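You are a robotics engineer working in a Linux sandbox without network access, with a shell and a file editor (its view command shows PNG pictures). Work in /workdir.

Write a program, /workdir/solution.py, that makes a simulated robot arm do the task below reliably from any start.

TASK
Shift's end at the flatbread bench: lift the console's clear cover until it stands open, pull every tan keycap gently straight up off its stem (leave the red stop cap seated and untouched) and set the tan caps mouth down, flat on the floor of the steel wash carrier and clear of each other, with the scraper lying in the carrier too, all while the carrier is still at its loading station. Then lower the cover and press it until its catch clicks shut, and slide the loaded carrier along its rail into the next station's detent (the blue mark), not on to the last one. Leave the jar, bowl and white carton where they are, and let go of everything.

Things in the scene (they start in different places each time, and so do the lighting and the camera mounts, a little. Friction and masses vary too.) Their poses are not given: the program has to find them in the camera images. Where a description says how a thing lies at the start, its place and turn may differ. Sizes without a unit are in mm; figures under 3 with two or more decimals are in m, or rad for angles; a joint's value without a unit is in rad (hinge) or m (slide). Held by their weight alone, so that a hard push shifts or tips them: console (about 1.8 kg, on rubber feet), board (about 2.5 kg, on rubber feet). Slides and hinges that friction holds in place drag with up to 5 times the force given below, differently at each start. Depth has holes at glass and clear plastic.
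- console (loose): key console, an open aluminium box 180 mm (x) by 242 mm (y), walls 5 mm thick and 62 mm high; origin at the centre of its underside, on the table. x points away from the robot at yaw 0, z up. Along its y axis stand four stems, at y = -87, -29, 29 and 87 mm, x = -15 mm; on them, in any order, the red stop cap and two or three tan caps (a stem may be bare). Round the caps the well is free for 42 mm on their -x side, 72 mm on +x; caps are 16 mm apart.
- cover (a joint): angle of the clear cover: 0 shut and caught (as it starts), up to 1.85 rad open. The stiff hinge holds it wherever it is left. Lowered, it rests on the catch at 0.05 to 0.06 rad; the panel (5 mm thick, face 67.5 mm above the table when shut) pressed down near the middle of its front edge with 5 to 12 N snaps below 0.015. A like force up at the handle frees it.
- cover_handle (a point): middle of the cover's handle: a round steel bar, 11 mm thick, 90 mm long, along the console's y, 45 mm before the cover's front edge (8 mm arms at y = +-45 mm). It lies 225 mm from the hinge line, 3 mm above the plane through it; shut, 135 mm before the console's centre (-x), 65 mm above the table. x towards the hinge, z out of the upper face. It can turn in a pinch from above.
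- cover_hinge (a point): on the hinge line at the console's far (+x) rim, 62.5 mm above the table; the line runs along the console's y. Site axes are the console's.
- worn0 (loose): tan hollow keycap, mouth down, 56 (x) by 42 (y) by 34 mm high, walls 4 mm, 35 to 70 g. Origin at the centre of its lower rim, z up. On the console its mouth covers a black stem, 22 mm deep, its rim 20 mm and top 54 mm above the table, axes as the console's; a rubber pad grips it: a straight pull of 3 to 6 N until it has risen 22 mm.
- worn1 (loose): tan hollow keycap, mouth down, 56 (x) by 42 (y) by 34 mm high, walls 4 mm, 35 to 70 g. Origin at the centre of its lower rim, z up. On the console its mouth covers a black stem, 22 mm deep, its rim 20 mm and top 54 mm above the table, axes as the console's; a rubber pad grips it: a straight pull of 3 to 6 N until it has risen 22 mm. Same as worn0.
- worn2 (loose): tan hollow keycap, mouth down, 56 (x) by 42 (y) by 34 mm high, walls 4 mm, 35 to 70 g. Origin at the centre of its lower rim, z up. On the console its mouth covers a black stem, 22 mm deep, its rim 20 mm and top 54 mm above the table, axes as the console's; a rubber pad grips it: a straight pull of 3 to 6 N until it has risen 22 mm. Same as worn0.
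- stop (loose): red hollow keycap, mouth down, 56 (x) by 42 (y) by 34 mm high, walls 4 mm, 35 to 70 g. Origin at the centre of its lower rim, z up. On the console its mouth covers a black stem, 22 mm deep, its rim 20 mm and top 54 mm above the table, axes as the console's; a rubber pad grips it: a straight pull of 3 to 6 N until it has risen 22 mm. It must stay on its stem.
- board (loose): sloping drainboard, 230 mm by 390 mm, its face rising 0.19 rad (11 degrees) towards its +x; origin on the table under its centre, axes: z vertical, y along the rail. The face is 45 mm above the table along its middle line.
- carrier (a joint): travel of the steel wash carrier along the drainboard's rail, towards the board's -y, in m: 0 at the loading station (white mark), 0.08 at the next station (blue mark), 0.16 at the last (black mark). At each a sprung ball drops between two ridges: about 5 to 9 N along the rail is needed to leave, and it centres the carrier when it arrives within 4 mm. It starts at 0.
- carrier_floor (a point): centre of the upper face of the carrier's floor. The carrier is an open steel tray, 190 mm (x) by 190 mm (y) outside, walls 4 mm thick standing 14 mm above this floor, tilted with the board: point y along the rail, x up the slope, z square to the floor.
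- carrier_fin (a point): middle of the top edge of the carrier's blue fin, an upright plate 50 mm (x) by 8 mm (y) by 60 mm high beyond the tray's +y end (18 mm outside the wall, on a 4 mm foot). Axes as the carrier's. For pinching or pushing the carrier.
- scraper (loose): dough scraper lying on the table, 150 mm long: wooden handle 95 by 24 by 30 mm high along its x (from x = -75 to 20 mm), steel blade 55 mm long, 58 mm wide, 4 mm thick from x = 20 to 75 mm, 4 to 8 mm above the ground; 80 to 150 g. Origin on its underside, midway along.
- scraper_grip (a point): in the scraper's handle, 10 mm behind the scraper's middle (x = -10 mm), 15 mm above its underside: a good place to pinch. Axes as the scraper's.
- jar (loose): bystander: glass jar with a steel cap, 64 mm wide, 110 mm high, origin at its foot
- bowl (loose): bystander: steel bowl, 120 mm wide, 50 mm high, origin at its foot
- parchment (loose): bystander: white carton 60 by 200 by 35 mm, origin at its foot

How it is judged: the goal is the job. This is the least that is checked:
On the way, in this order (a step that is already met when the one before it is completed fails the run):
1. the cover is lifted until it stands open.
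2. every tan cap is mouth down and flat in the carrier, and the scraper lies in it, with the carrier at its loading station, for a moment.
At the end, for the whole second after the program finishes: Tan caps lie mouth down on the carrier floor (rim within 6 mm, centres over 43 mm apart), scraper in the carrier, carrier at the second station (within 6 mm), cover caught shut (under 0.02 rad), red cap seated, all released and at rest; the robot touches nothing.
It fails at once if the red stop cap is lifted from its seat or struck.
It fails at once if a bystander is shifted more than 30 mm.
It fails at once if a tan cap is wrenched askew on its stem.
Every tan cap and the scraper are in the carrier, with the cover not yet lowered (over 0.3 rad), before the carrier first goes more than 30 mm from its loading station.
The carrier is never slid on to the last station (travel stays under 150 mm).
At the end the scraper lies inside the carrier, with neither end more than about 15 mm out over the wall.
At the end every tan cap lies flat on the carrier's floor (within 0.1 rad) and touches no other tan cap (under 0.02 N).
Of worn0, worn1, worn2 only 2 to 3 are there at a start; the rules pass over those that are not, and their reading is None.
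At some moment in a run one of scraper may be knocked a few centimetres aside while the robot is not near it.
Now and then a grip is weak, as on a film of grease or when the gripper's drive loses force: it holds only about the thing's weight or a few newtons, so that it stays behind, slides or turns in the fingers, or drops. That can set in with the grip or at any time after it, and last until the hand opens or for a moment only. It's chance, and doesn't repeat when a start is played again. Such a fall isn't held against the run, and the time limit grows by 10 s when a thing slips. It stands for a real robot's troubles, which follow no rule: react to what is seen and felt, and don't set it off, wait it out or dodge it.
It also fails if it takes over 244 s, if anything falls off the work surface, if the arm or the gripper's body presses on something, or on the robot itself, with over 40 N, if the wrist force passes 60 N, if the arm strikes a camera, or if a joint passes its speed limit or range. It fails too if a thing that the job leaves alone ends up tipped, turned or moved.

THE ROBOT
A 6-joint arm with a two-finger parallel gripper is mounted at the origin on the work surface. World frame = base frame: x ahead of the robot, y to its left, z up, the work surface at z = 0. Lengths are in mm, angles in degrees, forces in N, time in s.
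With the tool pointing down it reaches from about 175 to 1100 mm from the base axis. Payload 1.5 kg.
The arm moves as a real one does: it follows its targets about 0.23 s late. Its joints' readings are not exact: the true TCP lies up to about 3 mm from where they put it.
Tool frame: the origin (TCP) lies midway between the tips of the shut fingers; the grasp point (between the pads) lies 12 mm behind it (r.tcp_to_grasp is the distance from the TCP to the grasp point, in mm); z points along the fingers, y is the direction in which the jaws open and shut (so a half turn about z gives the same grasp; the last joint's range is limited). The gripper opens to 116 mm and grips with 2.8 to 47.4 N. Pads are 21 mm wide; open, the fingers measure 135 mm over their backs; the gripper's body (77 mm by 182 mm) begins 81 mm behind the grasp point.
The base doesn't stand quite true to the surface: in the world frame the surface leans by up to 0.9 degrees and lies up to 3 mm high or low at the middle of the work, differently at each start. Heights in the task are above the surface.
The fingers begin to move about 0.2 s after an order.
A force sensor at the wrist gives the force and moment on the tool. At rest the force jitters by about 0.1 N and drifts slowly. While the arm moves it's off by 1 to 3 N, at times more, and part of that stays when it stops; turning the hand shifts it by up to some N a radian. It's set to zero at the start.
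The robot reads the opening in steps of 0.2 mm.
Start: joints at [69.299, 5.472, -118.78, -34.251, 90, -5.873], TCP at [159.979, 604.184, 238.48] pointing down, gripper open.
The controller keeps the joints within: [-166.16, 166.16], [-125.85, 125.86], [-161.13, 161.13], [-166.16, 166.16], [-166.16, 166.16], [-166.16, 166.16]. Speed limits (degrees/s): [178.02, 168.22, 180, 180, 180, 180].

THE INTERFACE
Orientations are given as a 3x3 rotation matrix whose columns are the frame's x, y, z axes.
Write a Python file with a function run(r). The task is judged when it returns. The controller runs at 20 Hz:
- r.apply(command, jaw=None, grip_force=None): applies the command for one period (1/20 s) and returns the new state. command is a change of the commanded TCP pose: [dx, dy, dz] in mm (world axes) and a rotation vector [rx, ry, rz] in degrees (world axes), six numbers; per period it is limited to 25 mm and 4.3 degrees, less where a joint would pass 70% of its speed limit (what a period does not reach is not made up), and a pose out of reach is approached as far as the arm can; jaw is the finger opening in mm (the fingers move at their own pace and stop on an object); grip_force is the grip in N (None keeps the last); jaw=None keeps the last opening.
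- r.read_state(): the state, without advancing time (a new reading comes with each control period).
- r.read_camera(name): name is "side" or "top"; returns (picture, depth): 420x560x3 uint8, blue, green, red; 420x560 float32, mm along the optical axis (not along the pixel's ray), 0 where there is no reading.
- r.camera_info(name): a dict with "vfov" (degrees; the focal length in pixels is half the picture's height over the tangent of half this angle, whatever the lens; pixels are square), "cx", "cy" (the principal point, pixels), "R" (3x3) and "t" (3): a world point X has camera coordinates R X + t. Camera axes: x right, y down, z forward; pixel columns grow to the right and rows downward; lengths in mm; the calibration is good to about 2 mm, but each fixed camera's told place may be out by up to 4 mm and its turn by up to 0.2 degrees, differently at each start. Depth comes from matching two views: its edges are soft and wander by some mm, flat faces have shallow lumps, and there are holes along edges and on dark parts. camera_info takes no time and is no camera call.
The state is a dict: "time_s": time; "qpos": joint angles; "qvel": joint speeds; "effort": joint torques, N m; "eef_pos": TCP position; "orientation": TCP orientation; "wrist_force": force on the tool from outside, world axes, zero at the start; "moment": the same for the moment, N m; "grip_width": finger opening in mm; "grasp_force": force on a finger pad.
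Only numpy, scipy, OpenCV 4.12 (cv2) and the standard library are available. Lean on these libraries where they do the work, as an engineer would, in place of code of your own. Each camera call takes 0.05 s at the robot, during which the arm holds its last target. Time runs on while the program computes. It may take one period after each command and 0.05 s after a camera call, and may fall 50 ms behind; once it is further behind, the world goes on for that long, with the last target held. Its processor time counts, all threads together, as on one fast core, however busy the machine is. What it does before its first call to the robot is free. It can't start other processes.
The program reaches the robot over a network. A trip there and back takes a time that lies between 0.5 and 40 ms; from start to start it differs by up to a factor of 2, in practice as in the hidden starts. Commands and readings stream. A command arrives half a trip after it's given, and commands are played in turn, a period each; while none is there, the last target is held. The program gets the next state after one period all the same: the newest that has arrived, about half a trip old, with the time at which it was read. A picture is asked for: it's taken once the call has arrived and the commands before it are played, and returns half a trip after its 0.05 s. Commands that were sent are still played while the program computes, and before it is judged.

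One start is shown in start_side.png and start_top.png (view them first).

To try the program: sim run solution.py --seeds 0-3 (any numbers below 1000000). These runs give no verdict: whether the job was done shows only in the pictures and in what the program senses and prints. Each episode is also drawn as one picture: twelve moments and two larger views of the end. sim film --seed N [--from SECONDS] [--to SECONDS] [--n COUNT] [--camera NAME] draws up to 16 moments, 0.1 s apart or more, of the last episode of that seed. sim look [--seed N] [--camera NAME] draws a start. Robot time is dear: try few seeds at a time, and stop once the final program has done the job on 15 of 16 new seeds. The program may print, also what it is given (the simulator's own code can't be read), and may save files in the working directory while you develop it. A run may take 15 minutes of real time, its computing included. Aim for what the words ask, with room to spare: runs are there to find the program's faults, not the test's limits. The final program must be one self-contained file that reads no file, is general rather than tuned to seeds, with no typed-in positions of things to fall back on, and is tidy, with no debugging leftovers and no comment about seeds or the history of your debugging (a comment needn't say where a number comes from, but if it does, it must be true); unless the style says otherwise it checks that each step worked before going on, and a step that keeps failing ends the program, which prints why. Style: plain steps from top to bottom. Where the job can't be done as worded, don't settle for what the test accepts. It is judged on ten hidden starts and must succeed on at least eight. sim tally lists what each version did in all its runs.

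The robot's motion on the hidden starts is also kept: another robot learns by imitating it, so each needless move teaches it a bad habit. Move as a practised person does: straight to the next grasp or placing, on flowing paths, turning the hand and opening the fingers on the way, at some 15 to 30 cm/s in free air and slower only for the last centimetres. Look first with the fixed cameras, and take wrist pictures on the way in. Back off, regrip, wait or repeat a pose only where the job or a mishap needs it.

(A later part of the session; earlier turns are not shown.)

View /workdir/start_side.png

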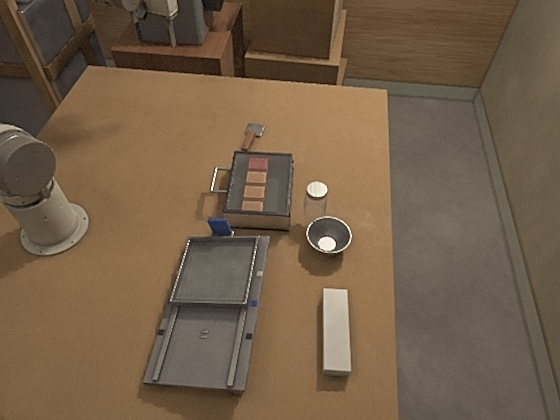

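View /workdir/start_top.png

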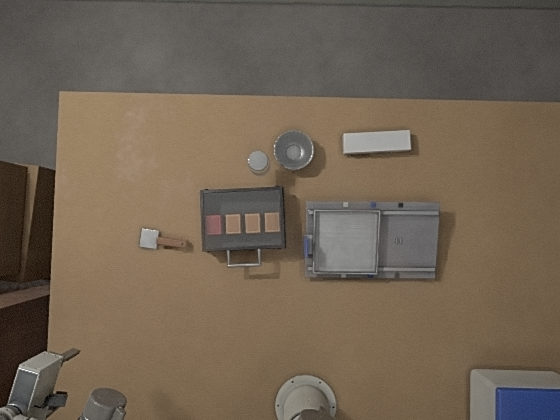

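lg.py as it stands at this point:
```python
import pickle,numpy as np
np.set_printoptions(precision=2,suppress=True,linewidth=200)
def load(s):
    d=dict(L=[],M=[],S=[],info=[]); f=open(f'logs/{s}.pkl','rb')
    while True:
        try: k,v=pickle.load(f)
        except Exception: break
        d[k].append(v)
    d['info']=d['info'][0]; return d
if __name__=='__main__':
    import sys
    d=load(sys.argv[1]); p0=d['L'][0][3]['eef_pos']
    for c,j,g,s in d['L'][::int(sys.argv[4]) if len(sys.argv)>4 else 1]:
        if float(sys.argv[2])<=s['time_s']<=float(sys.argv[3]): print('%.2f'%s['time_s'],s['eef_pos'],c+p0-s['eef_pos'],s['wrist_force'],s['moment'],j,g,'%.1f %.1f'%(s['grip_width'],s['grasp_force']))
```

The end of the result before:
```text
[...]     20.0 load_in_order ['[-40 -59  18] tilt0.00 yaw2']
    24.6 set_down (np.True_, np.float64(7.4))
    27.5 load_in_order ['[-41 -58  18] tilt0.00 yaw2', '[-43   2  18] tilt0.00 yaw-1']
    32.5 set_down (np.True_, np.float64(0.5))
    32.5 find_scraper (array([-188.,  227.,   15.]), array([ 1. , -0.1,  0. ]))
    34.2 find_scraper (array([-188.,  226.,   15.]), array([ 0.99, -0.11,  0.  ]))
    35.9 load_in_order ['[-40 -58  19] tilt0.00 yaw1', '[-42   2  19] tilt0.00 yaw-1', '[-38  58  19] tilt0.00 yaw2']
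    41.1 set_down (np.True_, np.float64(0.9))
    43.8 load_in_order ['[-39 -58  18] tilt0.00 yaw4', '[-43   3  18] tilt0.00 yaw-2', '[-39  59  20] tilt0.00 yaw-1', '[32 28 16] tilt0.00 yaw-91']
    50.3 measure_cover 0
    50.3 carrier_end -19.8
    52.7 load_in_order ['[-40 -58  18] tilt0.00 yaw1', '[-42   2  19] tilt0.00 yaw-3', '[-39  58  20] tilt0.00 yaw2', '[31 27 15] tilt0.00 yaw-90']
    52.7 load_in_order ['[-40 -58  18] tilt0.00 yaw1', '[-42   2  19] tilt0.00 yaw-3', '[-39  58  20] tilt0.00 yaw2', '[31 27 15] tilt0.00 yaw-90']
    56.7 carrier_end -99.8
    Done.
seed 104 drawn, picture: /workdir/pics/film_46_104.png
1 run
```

```bash
cd /workdir && sim run solution.py --seeds 200-203
```

```text
seed 200: ran (66.91 s, 0.13 s of it while the program computed)
  peaks (forces smoothed over 0.04 s; joint_speed as a share of its limit): {'wrist_N': 26.03, 'joint_speed': 0.3}
  printed:
    A cap did not arrive as it should: looking for it.
    A cap did not arrive as it should: looking for it.
    Done.
seed 201: ran (50.19 s, 0.13 s of it while the program computed)
  peaks (forces smoothed over 0.04 s; joint_speed as a share of its limit): {'wrist_N': 30.17, 'joint_speed': 0.34}
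  printed:
    Done.
seed 202: ran (58.59 s, 0.13 s of it while the program computed)
  peaks (forces smoothed over 0.04 s; joint_speed as a share of its limit): {'wrist_N': 27.38, 'joint_speed': 0.32}
  printed:
    Done.
seed 203: ran (64.08 s, 0.13 s of it while the program computed)
  peaks (forces smoothed over 0.04 s; joint_speed as a share of its limit): {'wrist_N': 26.75, 'joint_speed': 0.2}
  printed:
    A cap did not arrive as it should: looking for it.
    Done.
seed 200 drawn, picture: /workdir/pics/film_50_200.png
seed 201 drawn, picture: /workdir/pics/film_50_201.png
seed 202 drawn, picture: /workdir/pics/film_50_202.png
seed 203 drawn, picture: /workdir/pics/film_50_203.png
4 run
```

View /workdir/pics/film_50_200.png

View /workdir/pics/film_50_201.png

View /workdir/pics/film_50_202.png

View /workdir/pics/film_50_203.png

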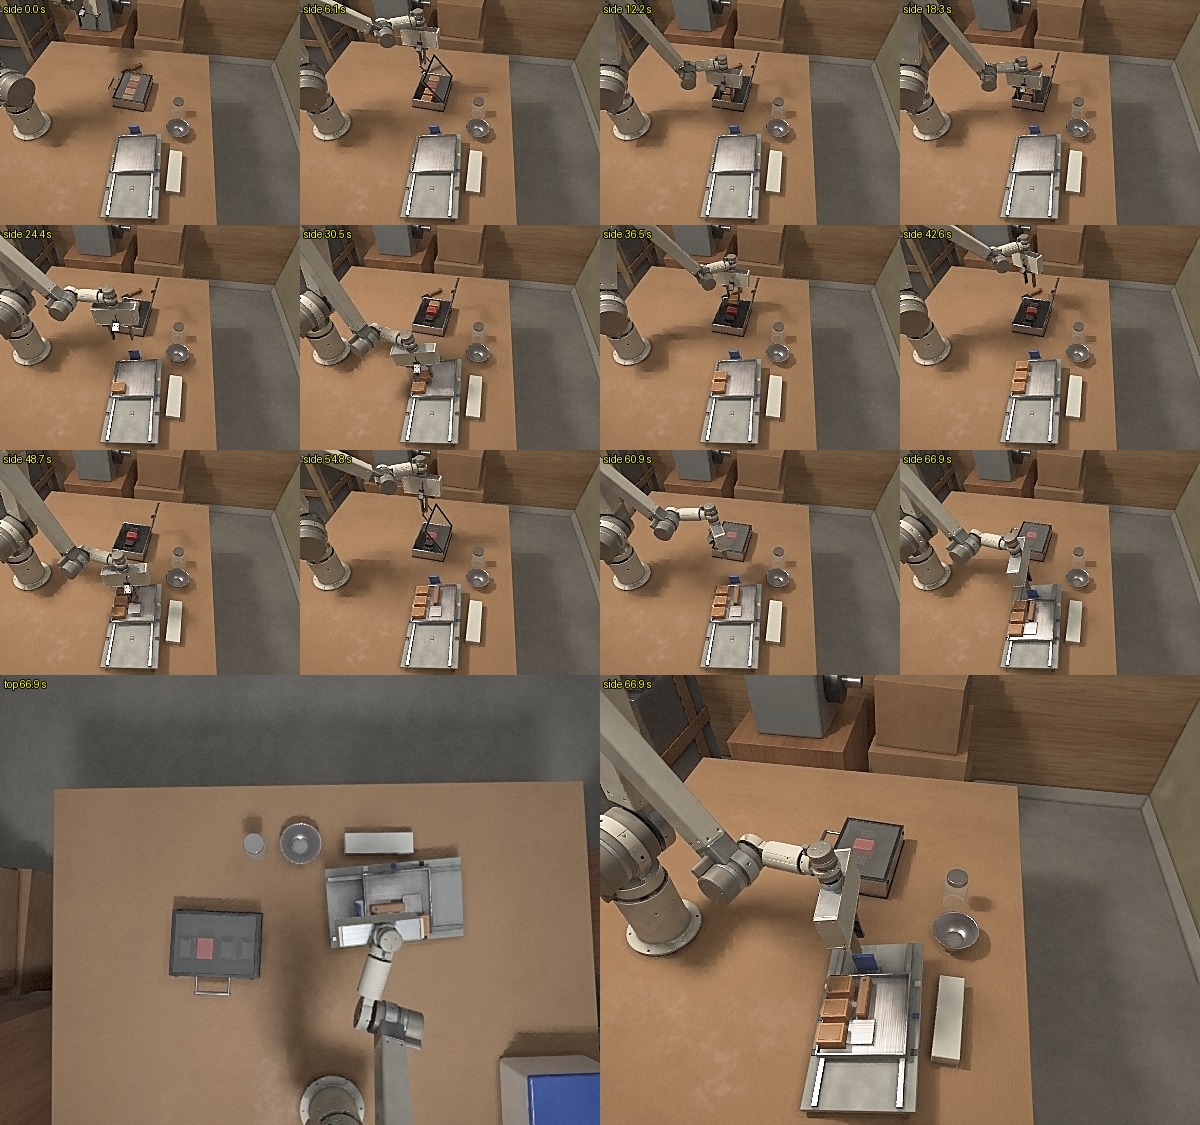

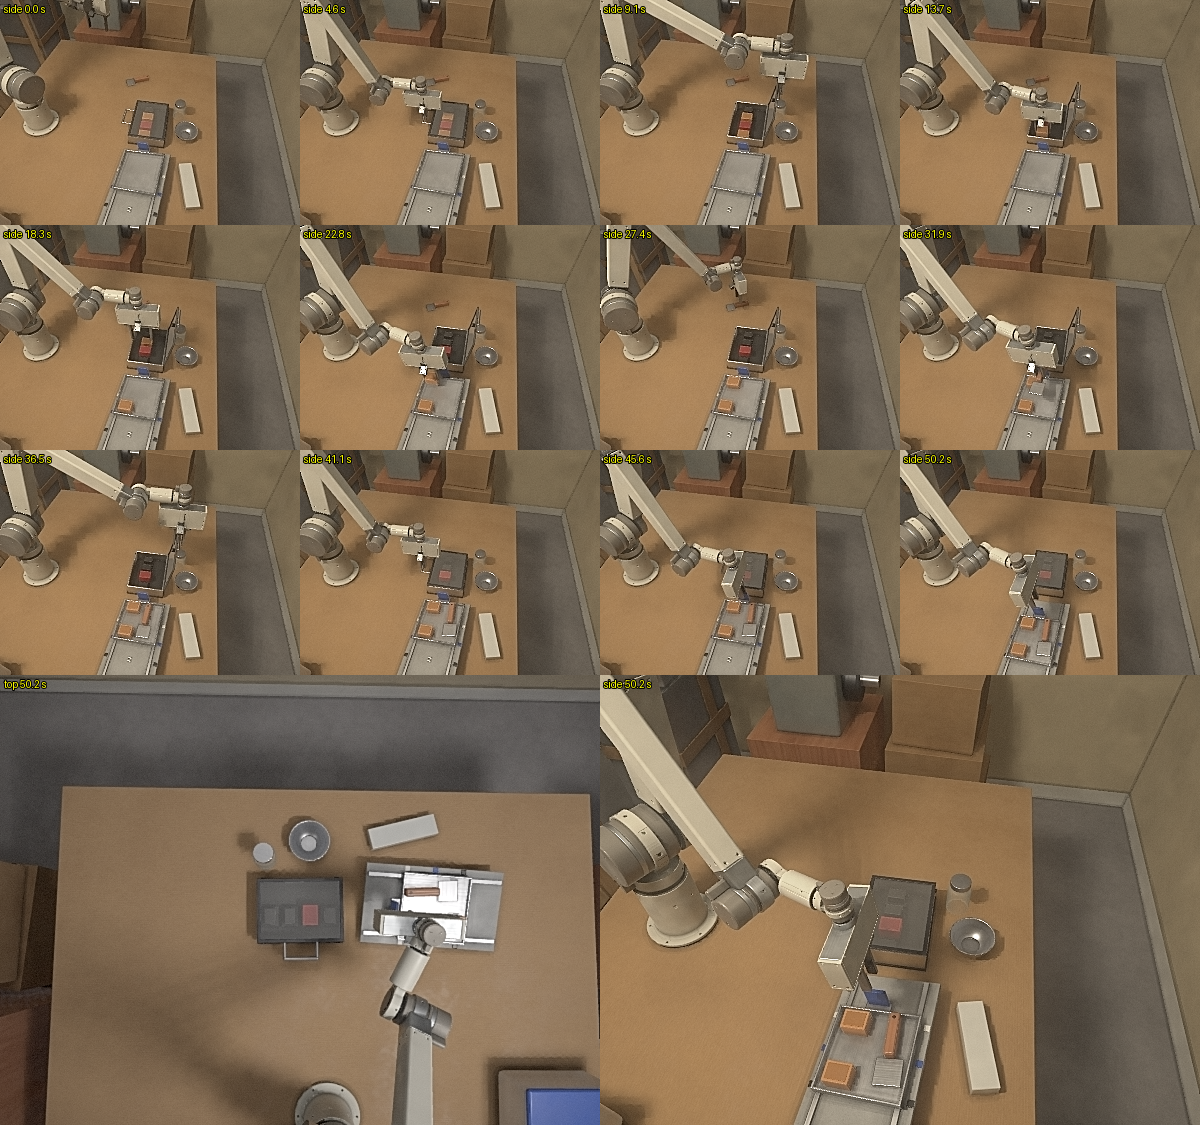

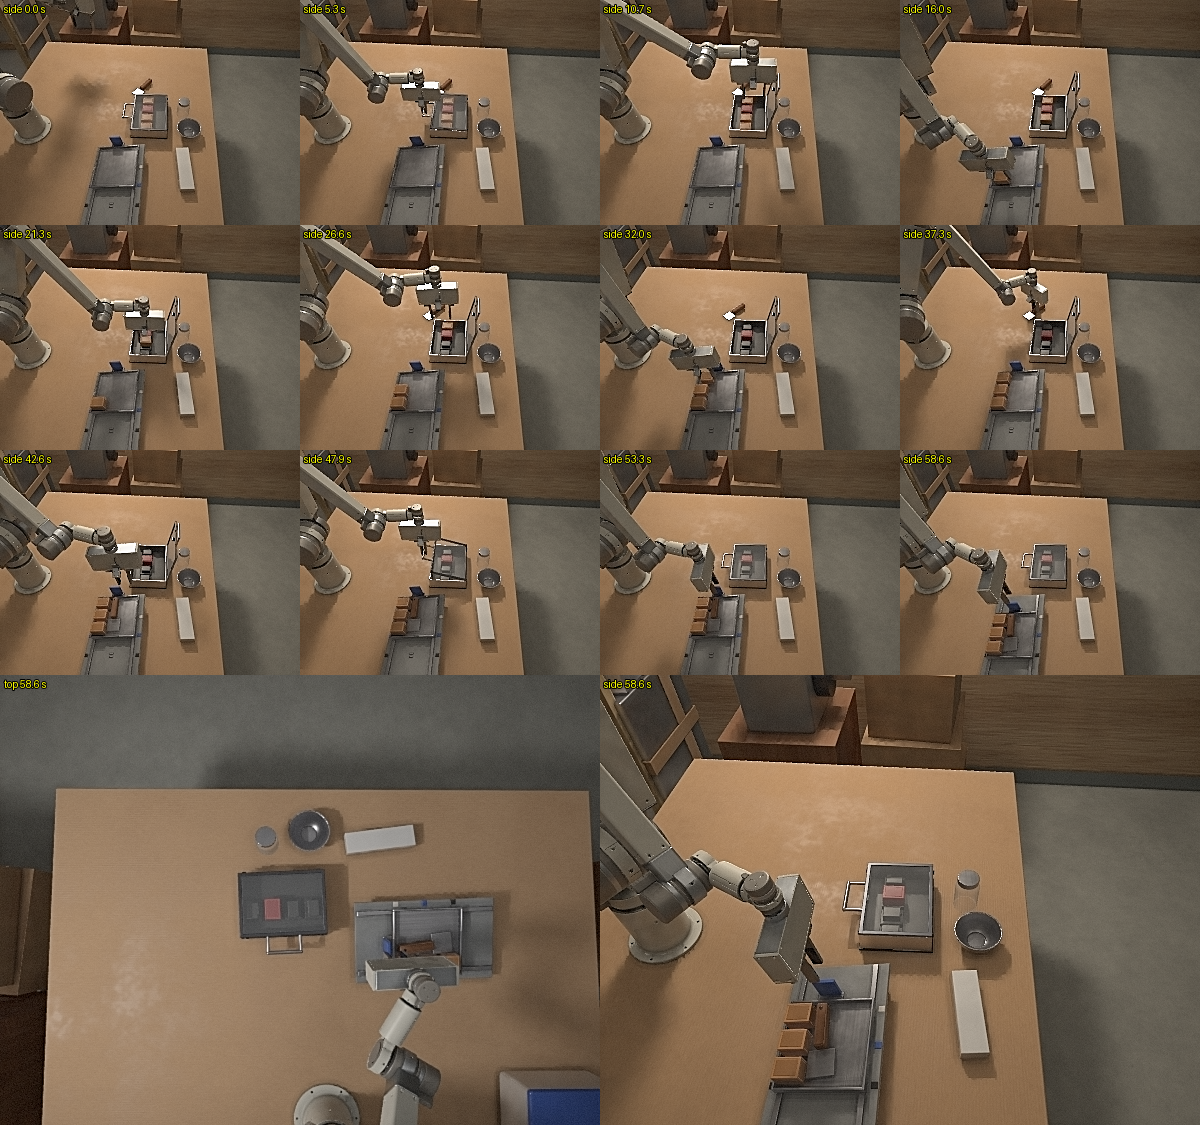

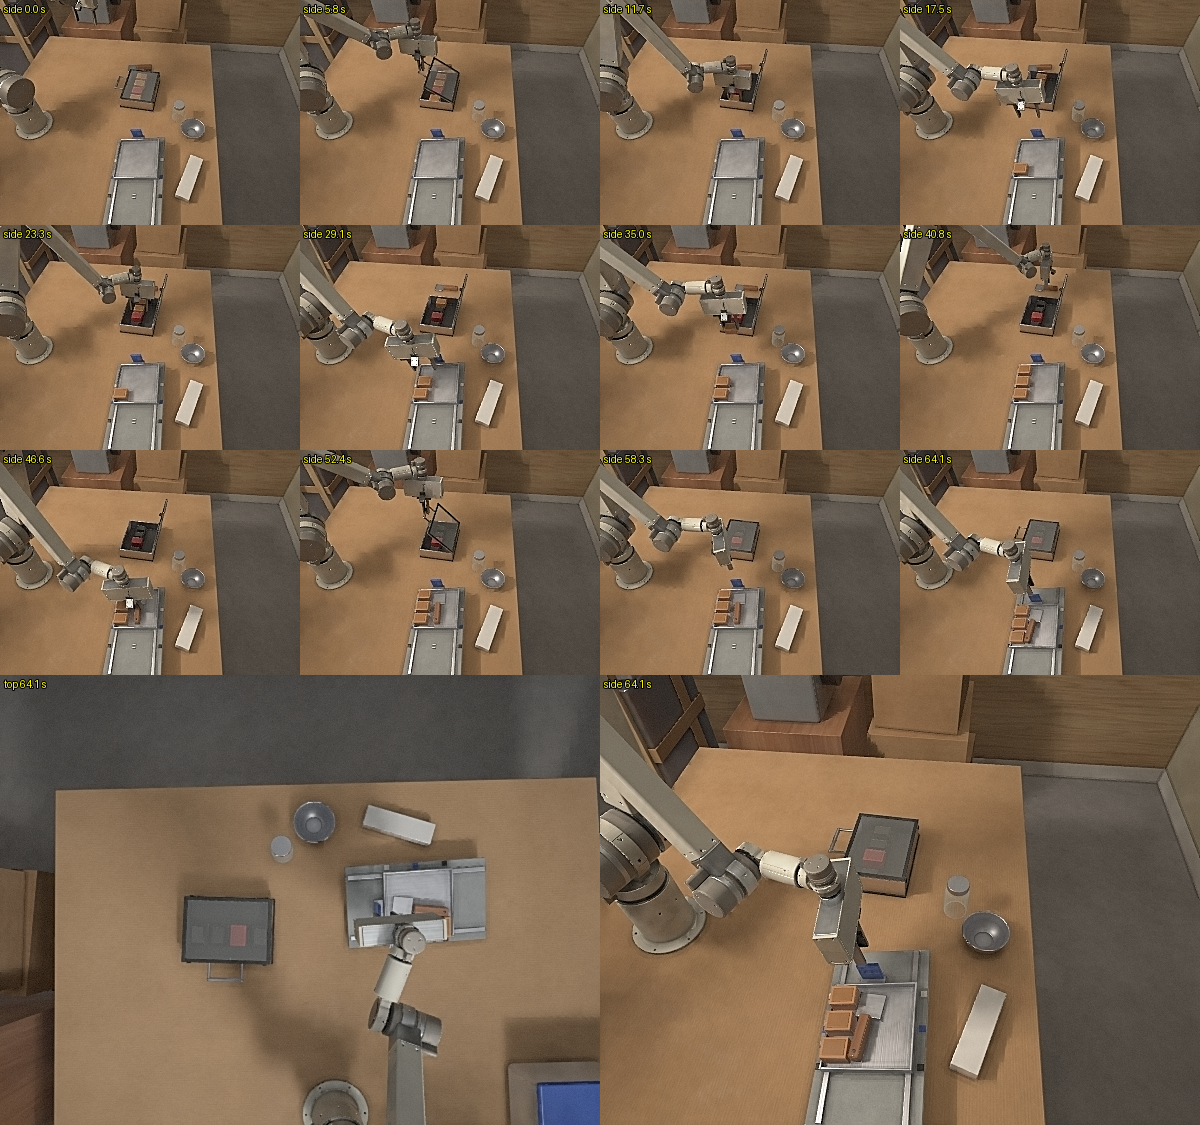

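```bash
cd /workdir && sim film --seed 200 --from 11.5 --to 19 --n 16 --camera side; sim film --seed 203 --from 19.5 --to 24 --n 16 --camera side; python3 lg.py 104 11.8 14.6
```

```text
picture: /workdir/pics/part_11_200.png
picture: /workdir/pics/part_12_203.png
11.81 [543.02 142.74  74.78] [ -8.79   1.74 -37.55] [-0.19  0.67 -0.54] [-0.01  0.01 -0.  ] 80 12 80.0 0.0
11.86 [542.38 142.65  67.55] [ -8.18   1.85 -33.17] [-0.32  0.4  -0.73] [-0.01  0.01  0.  ] 80 12 80.0 0.0
11.91 [541.99 142.57  61.2 ] [ -7.81   1.94 -28.82] [ 0.1   0.63 -0.66] [-0.  0.  0.] 80 12 80.0 0.0
11.96 [541.78 142.53  55.73] [ -7.61   1.99 -24.48] [-0.56  1.22 -0.14] [-0. -0. -0.] 80 12 80.0 0.0
12.01 [541.33 142.51  50.69] [ -7.16   2.01 -19.91] [-0.73  0.72  0.13] [-0.   -0.01 -0.  ] 80 12 80.0 0.0
12.06 [540.26 142.53  45.96] [ -6.09   2.   -15.29] [-0.97  0.21 -0.46] [-0.02 -0.01 -0.  ] 80 12 80.0 0.0
12.11 [538.81 142.81  41.76] [ -4.65   1.72 -11.08] [-0.09  0.33 -1.14] [-0.    0.    0.01] 80 12 80.0 0.0
12.16 [537.44 143.16  38.44] [-3.28  1.36 -7.77] [-0.07  0.43 -0.58] [-0.01  0.01  0.  ] 80 12 80.0 0.0
12.21 [536.43 143.61  36.12] [-2.26  0.91 -5.45] [-0.33 -0.11 -0.63] [0.01 0.01 0.  ] 80 12 80.0 0.0
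12.26 [535.8  143.98  34.65] [-1.63  0.54 -3.97] [ 0.26  0.33 -0.28] [-0.    0.01  0.  ] 80 12 80.0 0.0
12.31 [535.49 144.3   33.81] [-1.32  0.23 -3.14] [ 0.26 -0.09 -0.41] [-0. -0.  0.] 80 12 80.0 0.0
12.36 [535.28 144.6   33.3 ] [-1.11 -0.08 -2.62] [ 0.22 -0.24  0.14] [-0. -0. -0.] 0 3 80.0 0.0
12.41 [535.18 144.79  33.  ] [-1.02 -0.27 -2.33] [-0.02 -0.31  0.24] [-0.   -0.01  0.  ] 0 3 80.0 0.0
12.46 [535.1  144.91  32.78] [-0.94 -0.39 -2.1 ] [-0.34 -0.02  0.13] [ 0.   -0.01  0.01] 0 3 80.0 0.0
12.51 [534.96 145.    32.56] [-0.8  -0.48 -1.89] [-0.07  0.19  0.52] [-0.   -0.01  0.  ] 0 3 80.0 0.0
12.56 [534.85 145.05  32.34] [-0.68 -0.53 -1.67] [0.01 0.12 0.02] [ 0. -0. -0.] 0 3 79.6 0.0
12.61 [534.73 145.03  32.17] [-0.56 -0.51 -1.5 ] [0.16 0.18 0.31] [-0.01 -0.01  0.01] 0 3 75.6 0.0
12.66 [534.61 145.02  31.99] [-0.45 -0.5  -1.32] [ 0.1   0.29 -0.08] [-0.   -0.01  0.  ] 0 3 69.9 0.0
12.71 [534.53 145.03  31.86] [-0.36 -0.51 -1.19] [-0.11  0.33 -0.19] [ 0. -0.  0.] 0 3 63.7 0.0
12.76 [534.59 145.05  31.83] [-0.42 -0.52 -1.16] [2.9  0.34 0.01] [ 0.07 -0.72  0.  ] 0 3 57.3 1.7
12.81 [535.11 144.96  32.16] [-0.94 -0.43 -1.49] [ 4.01 -0.45 -0.51] [-0.22 -0.8  -0.02] 0 3 56.1 3.0
12.86 [535.2  144.95  32.23] [-1.04 -0.43 -1.56] [ 3.72 -1.04  0.59] [-0.26 -0.79 -0.02] 0 3 56.1 3.0
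12.91 [535.22 144.96  32.23] [-1.06 -0.44 -1.55] [ 3.51 -1.11  0.66] [-0.27 -0.79 -0.02] 0 3 56.1 3.0
12.96 [535.2  144.95  32.21] [-1.03 -0.43 -1.54] [ 3.72 -1.08  0.7 ] [-0.26 -0.79 -0.02] 0 3 56.1 3.0
13.01 [535.23 144.98  32.24] [-1.07 -0.46 -1.52] [ 3.61 -1.05  0.66] [-0.27 -0.79 -0.02] 0 14 55.9 14.0
13.06 [535.22 144.97  32.23] [-1.05 -0.45 -1.27] [ 3.45 -1.16  0.62] [-0.27 -0.78 -0.02] 0 14 55.9 14.0
13.11 [535.23 144.94  32.24] [-1.05 -0.43 -0.71] [ 3.29 -0.97  0.7 ] [-0.27 -0.79 -0.02] 0 14 55.9 14.0
13.16 [535.23 144.94  32.23] [-1.04 -0.43  0.3 ] [ 3.55 -1.14  0.85] [-0.27 -0.78 -0.02] 0 14 55.9 14.0
13.21 [535.22 144.93  32.24] [-1.02 -0.43  1.72] [ 3.56 -0.86  0.64] [-0.28 -0.79 -0.02] 0 14 55.9 14.0
13.26 [535.23 144.92  32.23] [-1.01 -0.42  3.49] [ 3.56 -1.06  0.83] [-0.27 -0.79 -0.02] 0 14 55.9 14.0
13.31 [535.23 144.94  32.24] [-1.   -0.46  5.44] [ 3.36 -0.93  0.96] [-0.27 -0.79 -0.02] 0 14 55.9 14.0
13.36 [535.21 144.96  32.23] [-0.96 -0.49  7.44] [ 3.33 -0.86  1.03] [-0.26 -0.79 -0.02] 0 14 55.9 14.0
13.41 [534.92 144.93  32.31] [-0.64 -0.48  9.36] [ 3.75 -0.28 -0.21] [-0.1  -0.83 -0.01] 0 14 55.9 14.0
13.46 [534.14 144.83  32.78] [ 0.15 -0.39 10.89] [ 3.92  0.48 -3.6 ] [ 0.07 -0.84  0.02] 0 14 55.9 14.0
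13.51 [533.82 144.77  34.2 ] [ 0.5  -0.34 11.48] [ 4.04 -0.5  -4.18] [-0.11 -0.88 -0.01] 0 14 55.9 14.0
13.56 [533.96 144.79  36.36] [ 0.37 -0.38 11.31] [ 3.99 -0.14 -3.33] [-0.1  -0.88 -0.  ] 0 14 55.9 14.0
13.61 [534.25 144.85  38.89] [ 0.11 -0.44 10.78] [ 3.77 -0.3  -3.56] [-0.09 -0.83 -0.  ] 0 14 55.9 14.0
13.66 [534.61 144.89  41.51] [-0.23 -0.5  10.39] [ 3.22 -0.32  0.77] [-0.08 -0.66 -0.01] 0 14 55.9 14.0
13.71 [534.38 145.    43.76] [ 0.03 -0.63 11.16] [0.19 0.2  0.04] [-0.02 -0.03  0.  ] 0 14 55.9 14.0
13.76 [533.8  145.    45.65] [ 0.65 -0.66 13.73] [ 0.03  0.43 -0.57] [ 0.01 -0.    0.01] 0 14 55.9 14.0
13.81 [533.53 144.91  47.69] [ 0.92 -0.78 18.06] [-0.09  0.1  -0.42] [-0.01 -0.01  0.  ] 0 14 55.9 14.0
13.86 [533.43 144.91  50.02] [ 0.79 -1.6  24.07] [-0.09  0.43 -0.32] [ 0.   -0.02 -0.  ] 0 14 55.9 14.0
13.91 [533.19 144.88  52.77] [ 0.37 -3.51 31.29] [ 0.48  0.75 -1.54] [-0.   -0.02  0.  ] 0 14 55.9 14.0
13.96 [532.81 144.8   56.37] [-0.46 -6.79 38.72] [ 0.14  0.22 -1.7 ] [-0.01 -0.01 -0.  ] 0 14 55.9 14.0
14.01 [532.47 144.76  61.31] [ -1.9  -11.55  45.27] [-0.49 -0.1  -2.08] [-0.   -0.01  0.  ] 0 14 55.9 14.0
14.06 [532.25 144.75  67.97] [ -3.91 -17.43  50.31] [-0.3  -0.06 -1.3 ] [ 0.  0. -0.] 0 14 55.9 14.0
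14.11 [532.26 144.48  76.38] [ -6.42 -23.76  53.49] [ 0.46  0.77 -0.64] [ 0.05 -0.03  0.  ] 0 14 55.9 14.0
14.16 [531.99 143.    86.01] [ -8.92 -29.49  54.65] [ 0.42  0.83 -0.64] [ 0.05 -0.03 -0.  ] 0 14 55.9 14.0
14.21 [531.17 140.16  96.44] [-11.23 -34.73  53.34] [ 0.15  0.74 -0.98] [ 0.04 -0.02  0.  ] 0 14 55.9 14.0
14.26 [529.81 136.06 107.3 ] [-13.53 -39.93  49.22] [ 0.12  1.04 -0.61] [ 0.03 -0.01  0.01] 0 14 55.9 14.0
14.31 [528.05 130.91 118.32] [-15.99 -45.41  42.4 ] [-0.54  0.67  0.47] [ 0.03 -0.   -0.  ] 0 14 55.9 14.0
14.36 [526.04 124.79 129.08] [-18.67 -51.05  33.66] [-0.95  0.57  0.13] [0.03 0.   0.  ] 0 14 55.9 14.0
14.41 [523.69 117.67 138.99] [-21.32 -56.4   24.39] [ 1.68  1.59 -0.79] [ 0.03  0.   -0.  ] 0 14 55.9 14.0
14.46 [520.96 109.45 147.5 ] [-23.73 -60.94  15.95] [1.07 0.96 0.63] [0.03 0.01 0.  ] 0 14 55.9 14.0
14.51 [517.72 100.06 154.21] [-25.64 -64.38   9.21] [-0.16 -0.53  0.25] [0.03 0.01 0.01] 0 14 55.9 14.0
14.56 [513.9   89.56 158.98] [-26.96 -66.69   4.41] [0.97 0.26 0.96] [0.02 0.02 0.01] 0 14 55.9 14.0
```

View /workdir/pics/part_11_200.png

View /workdir/pics/part_12_203.png

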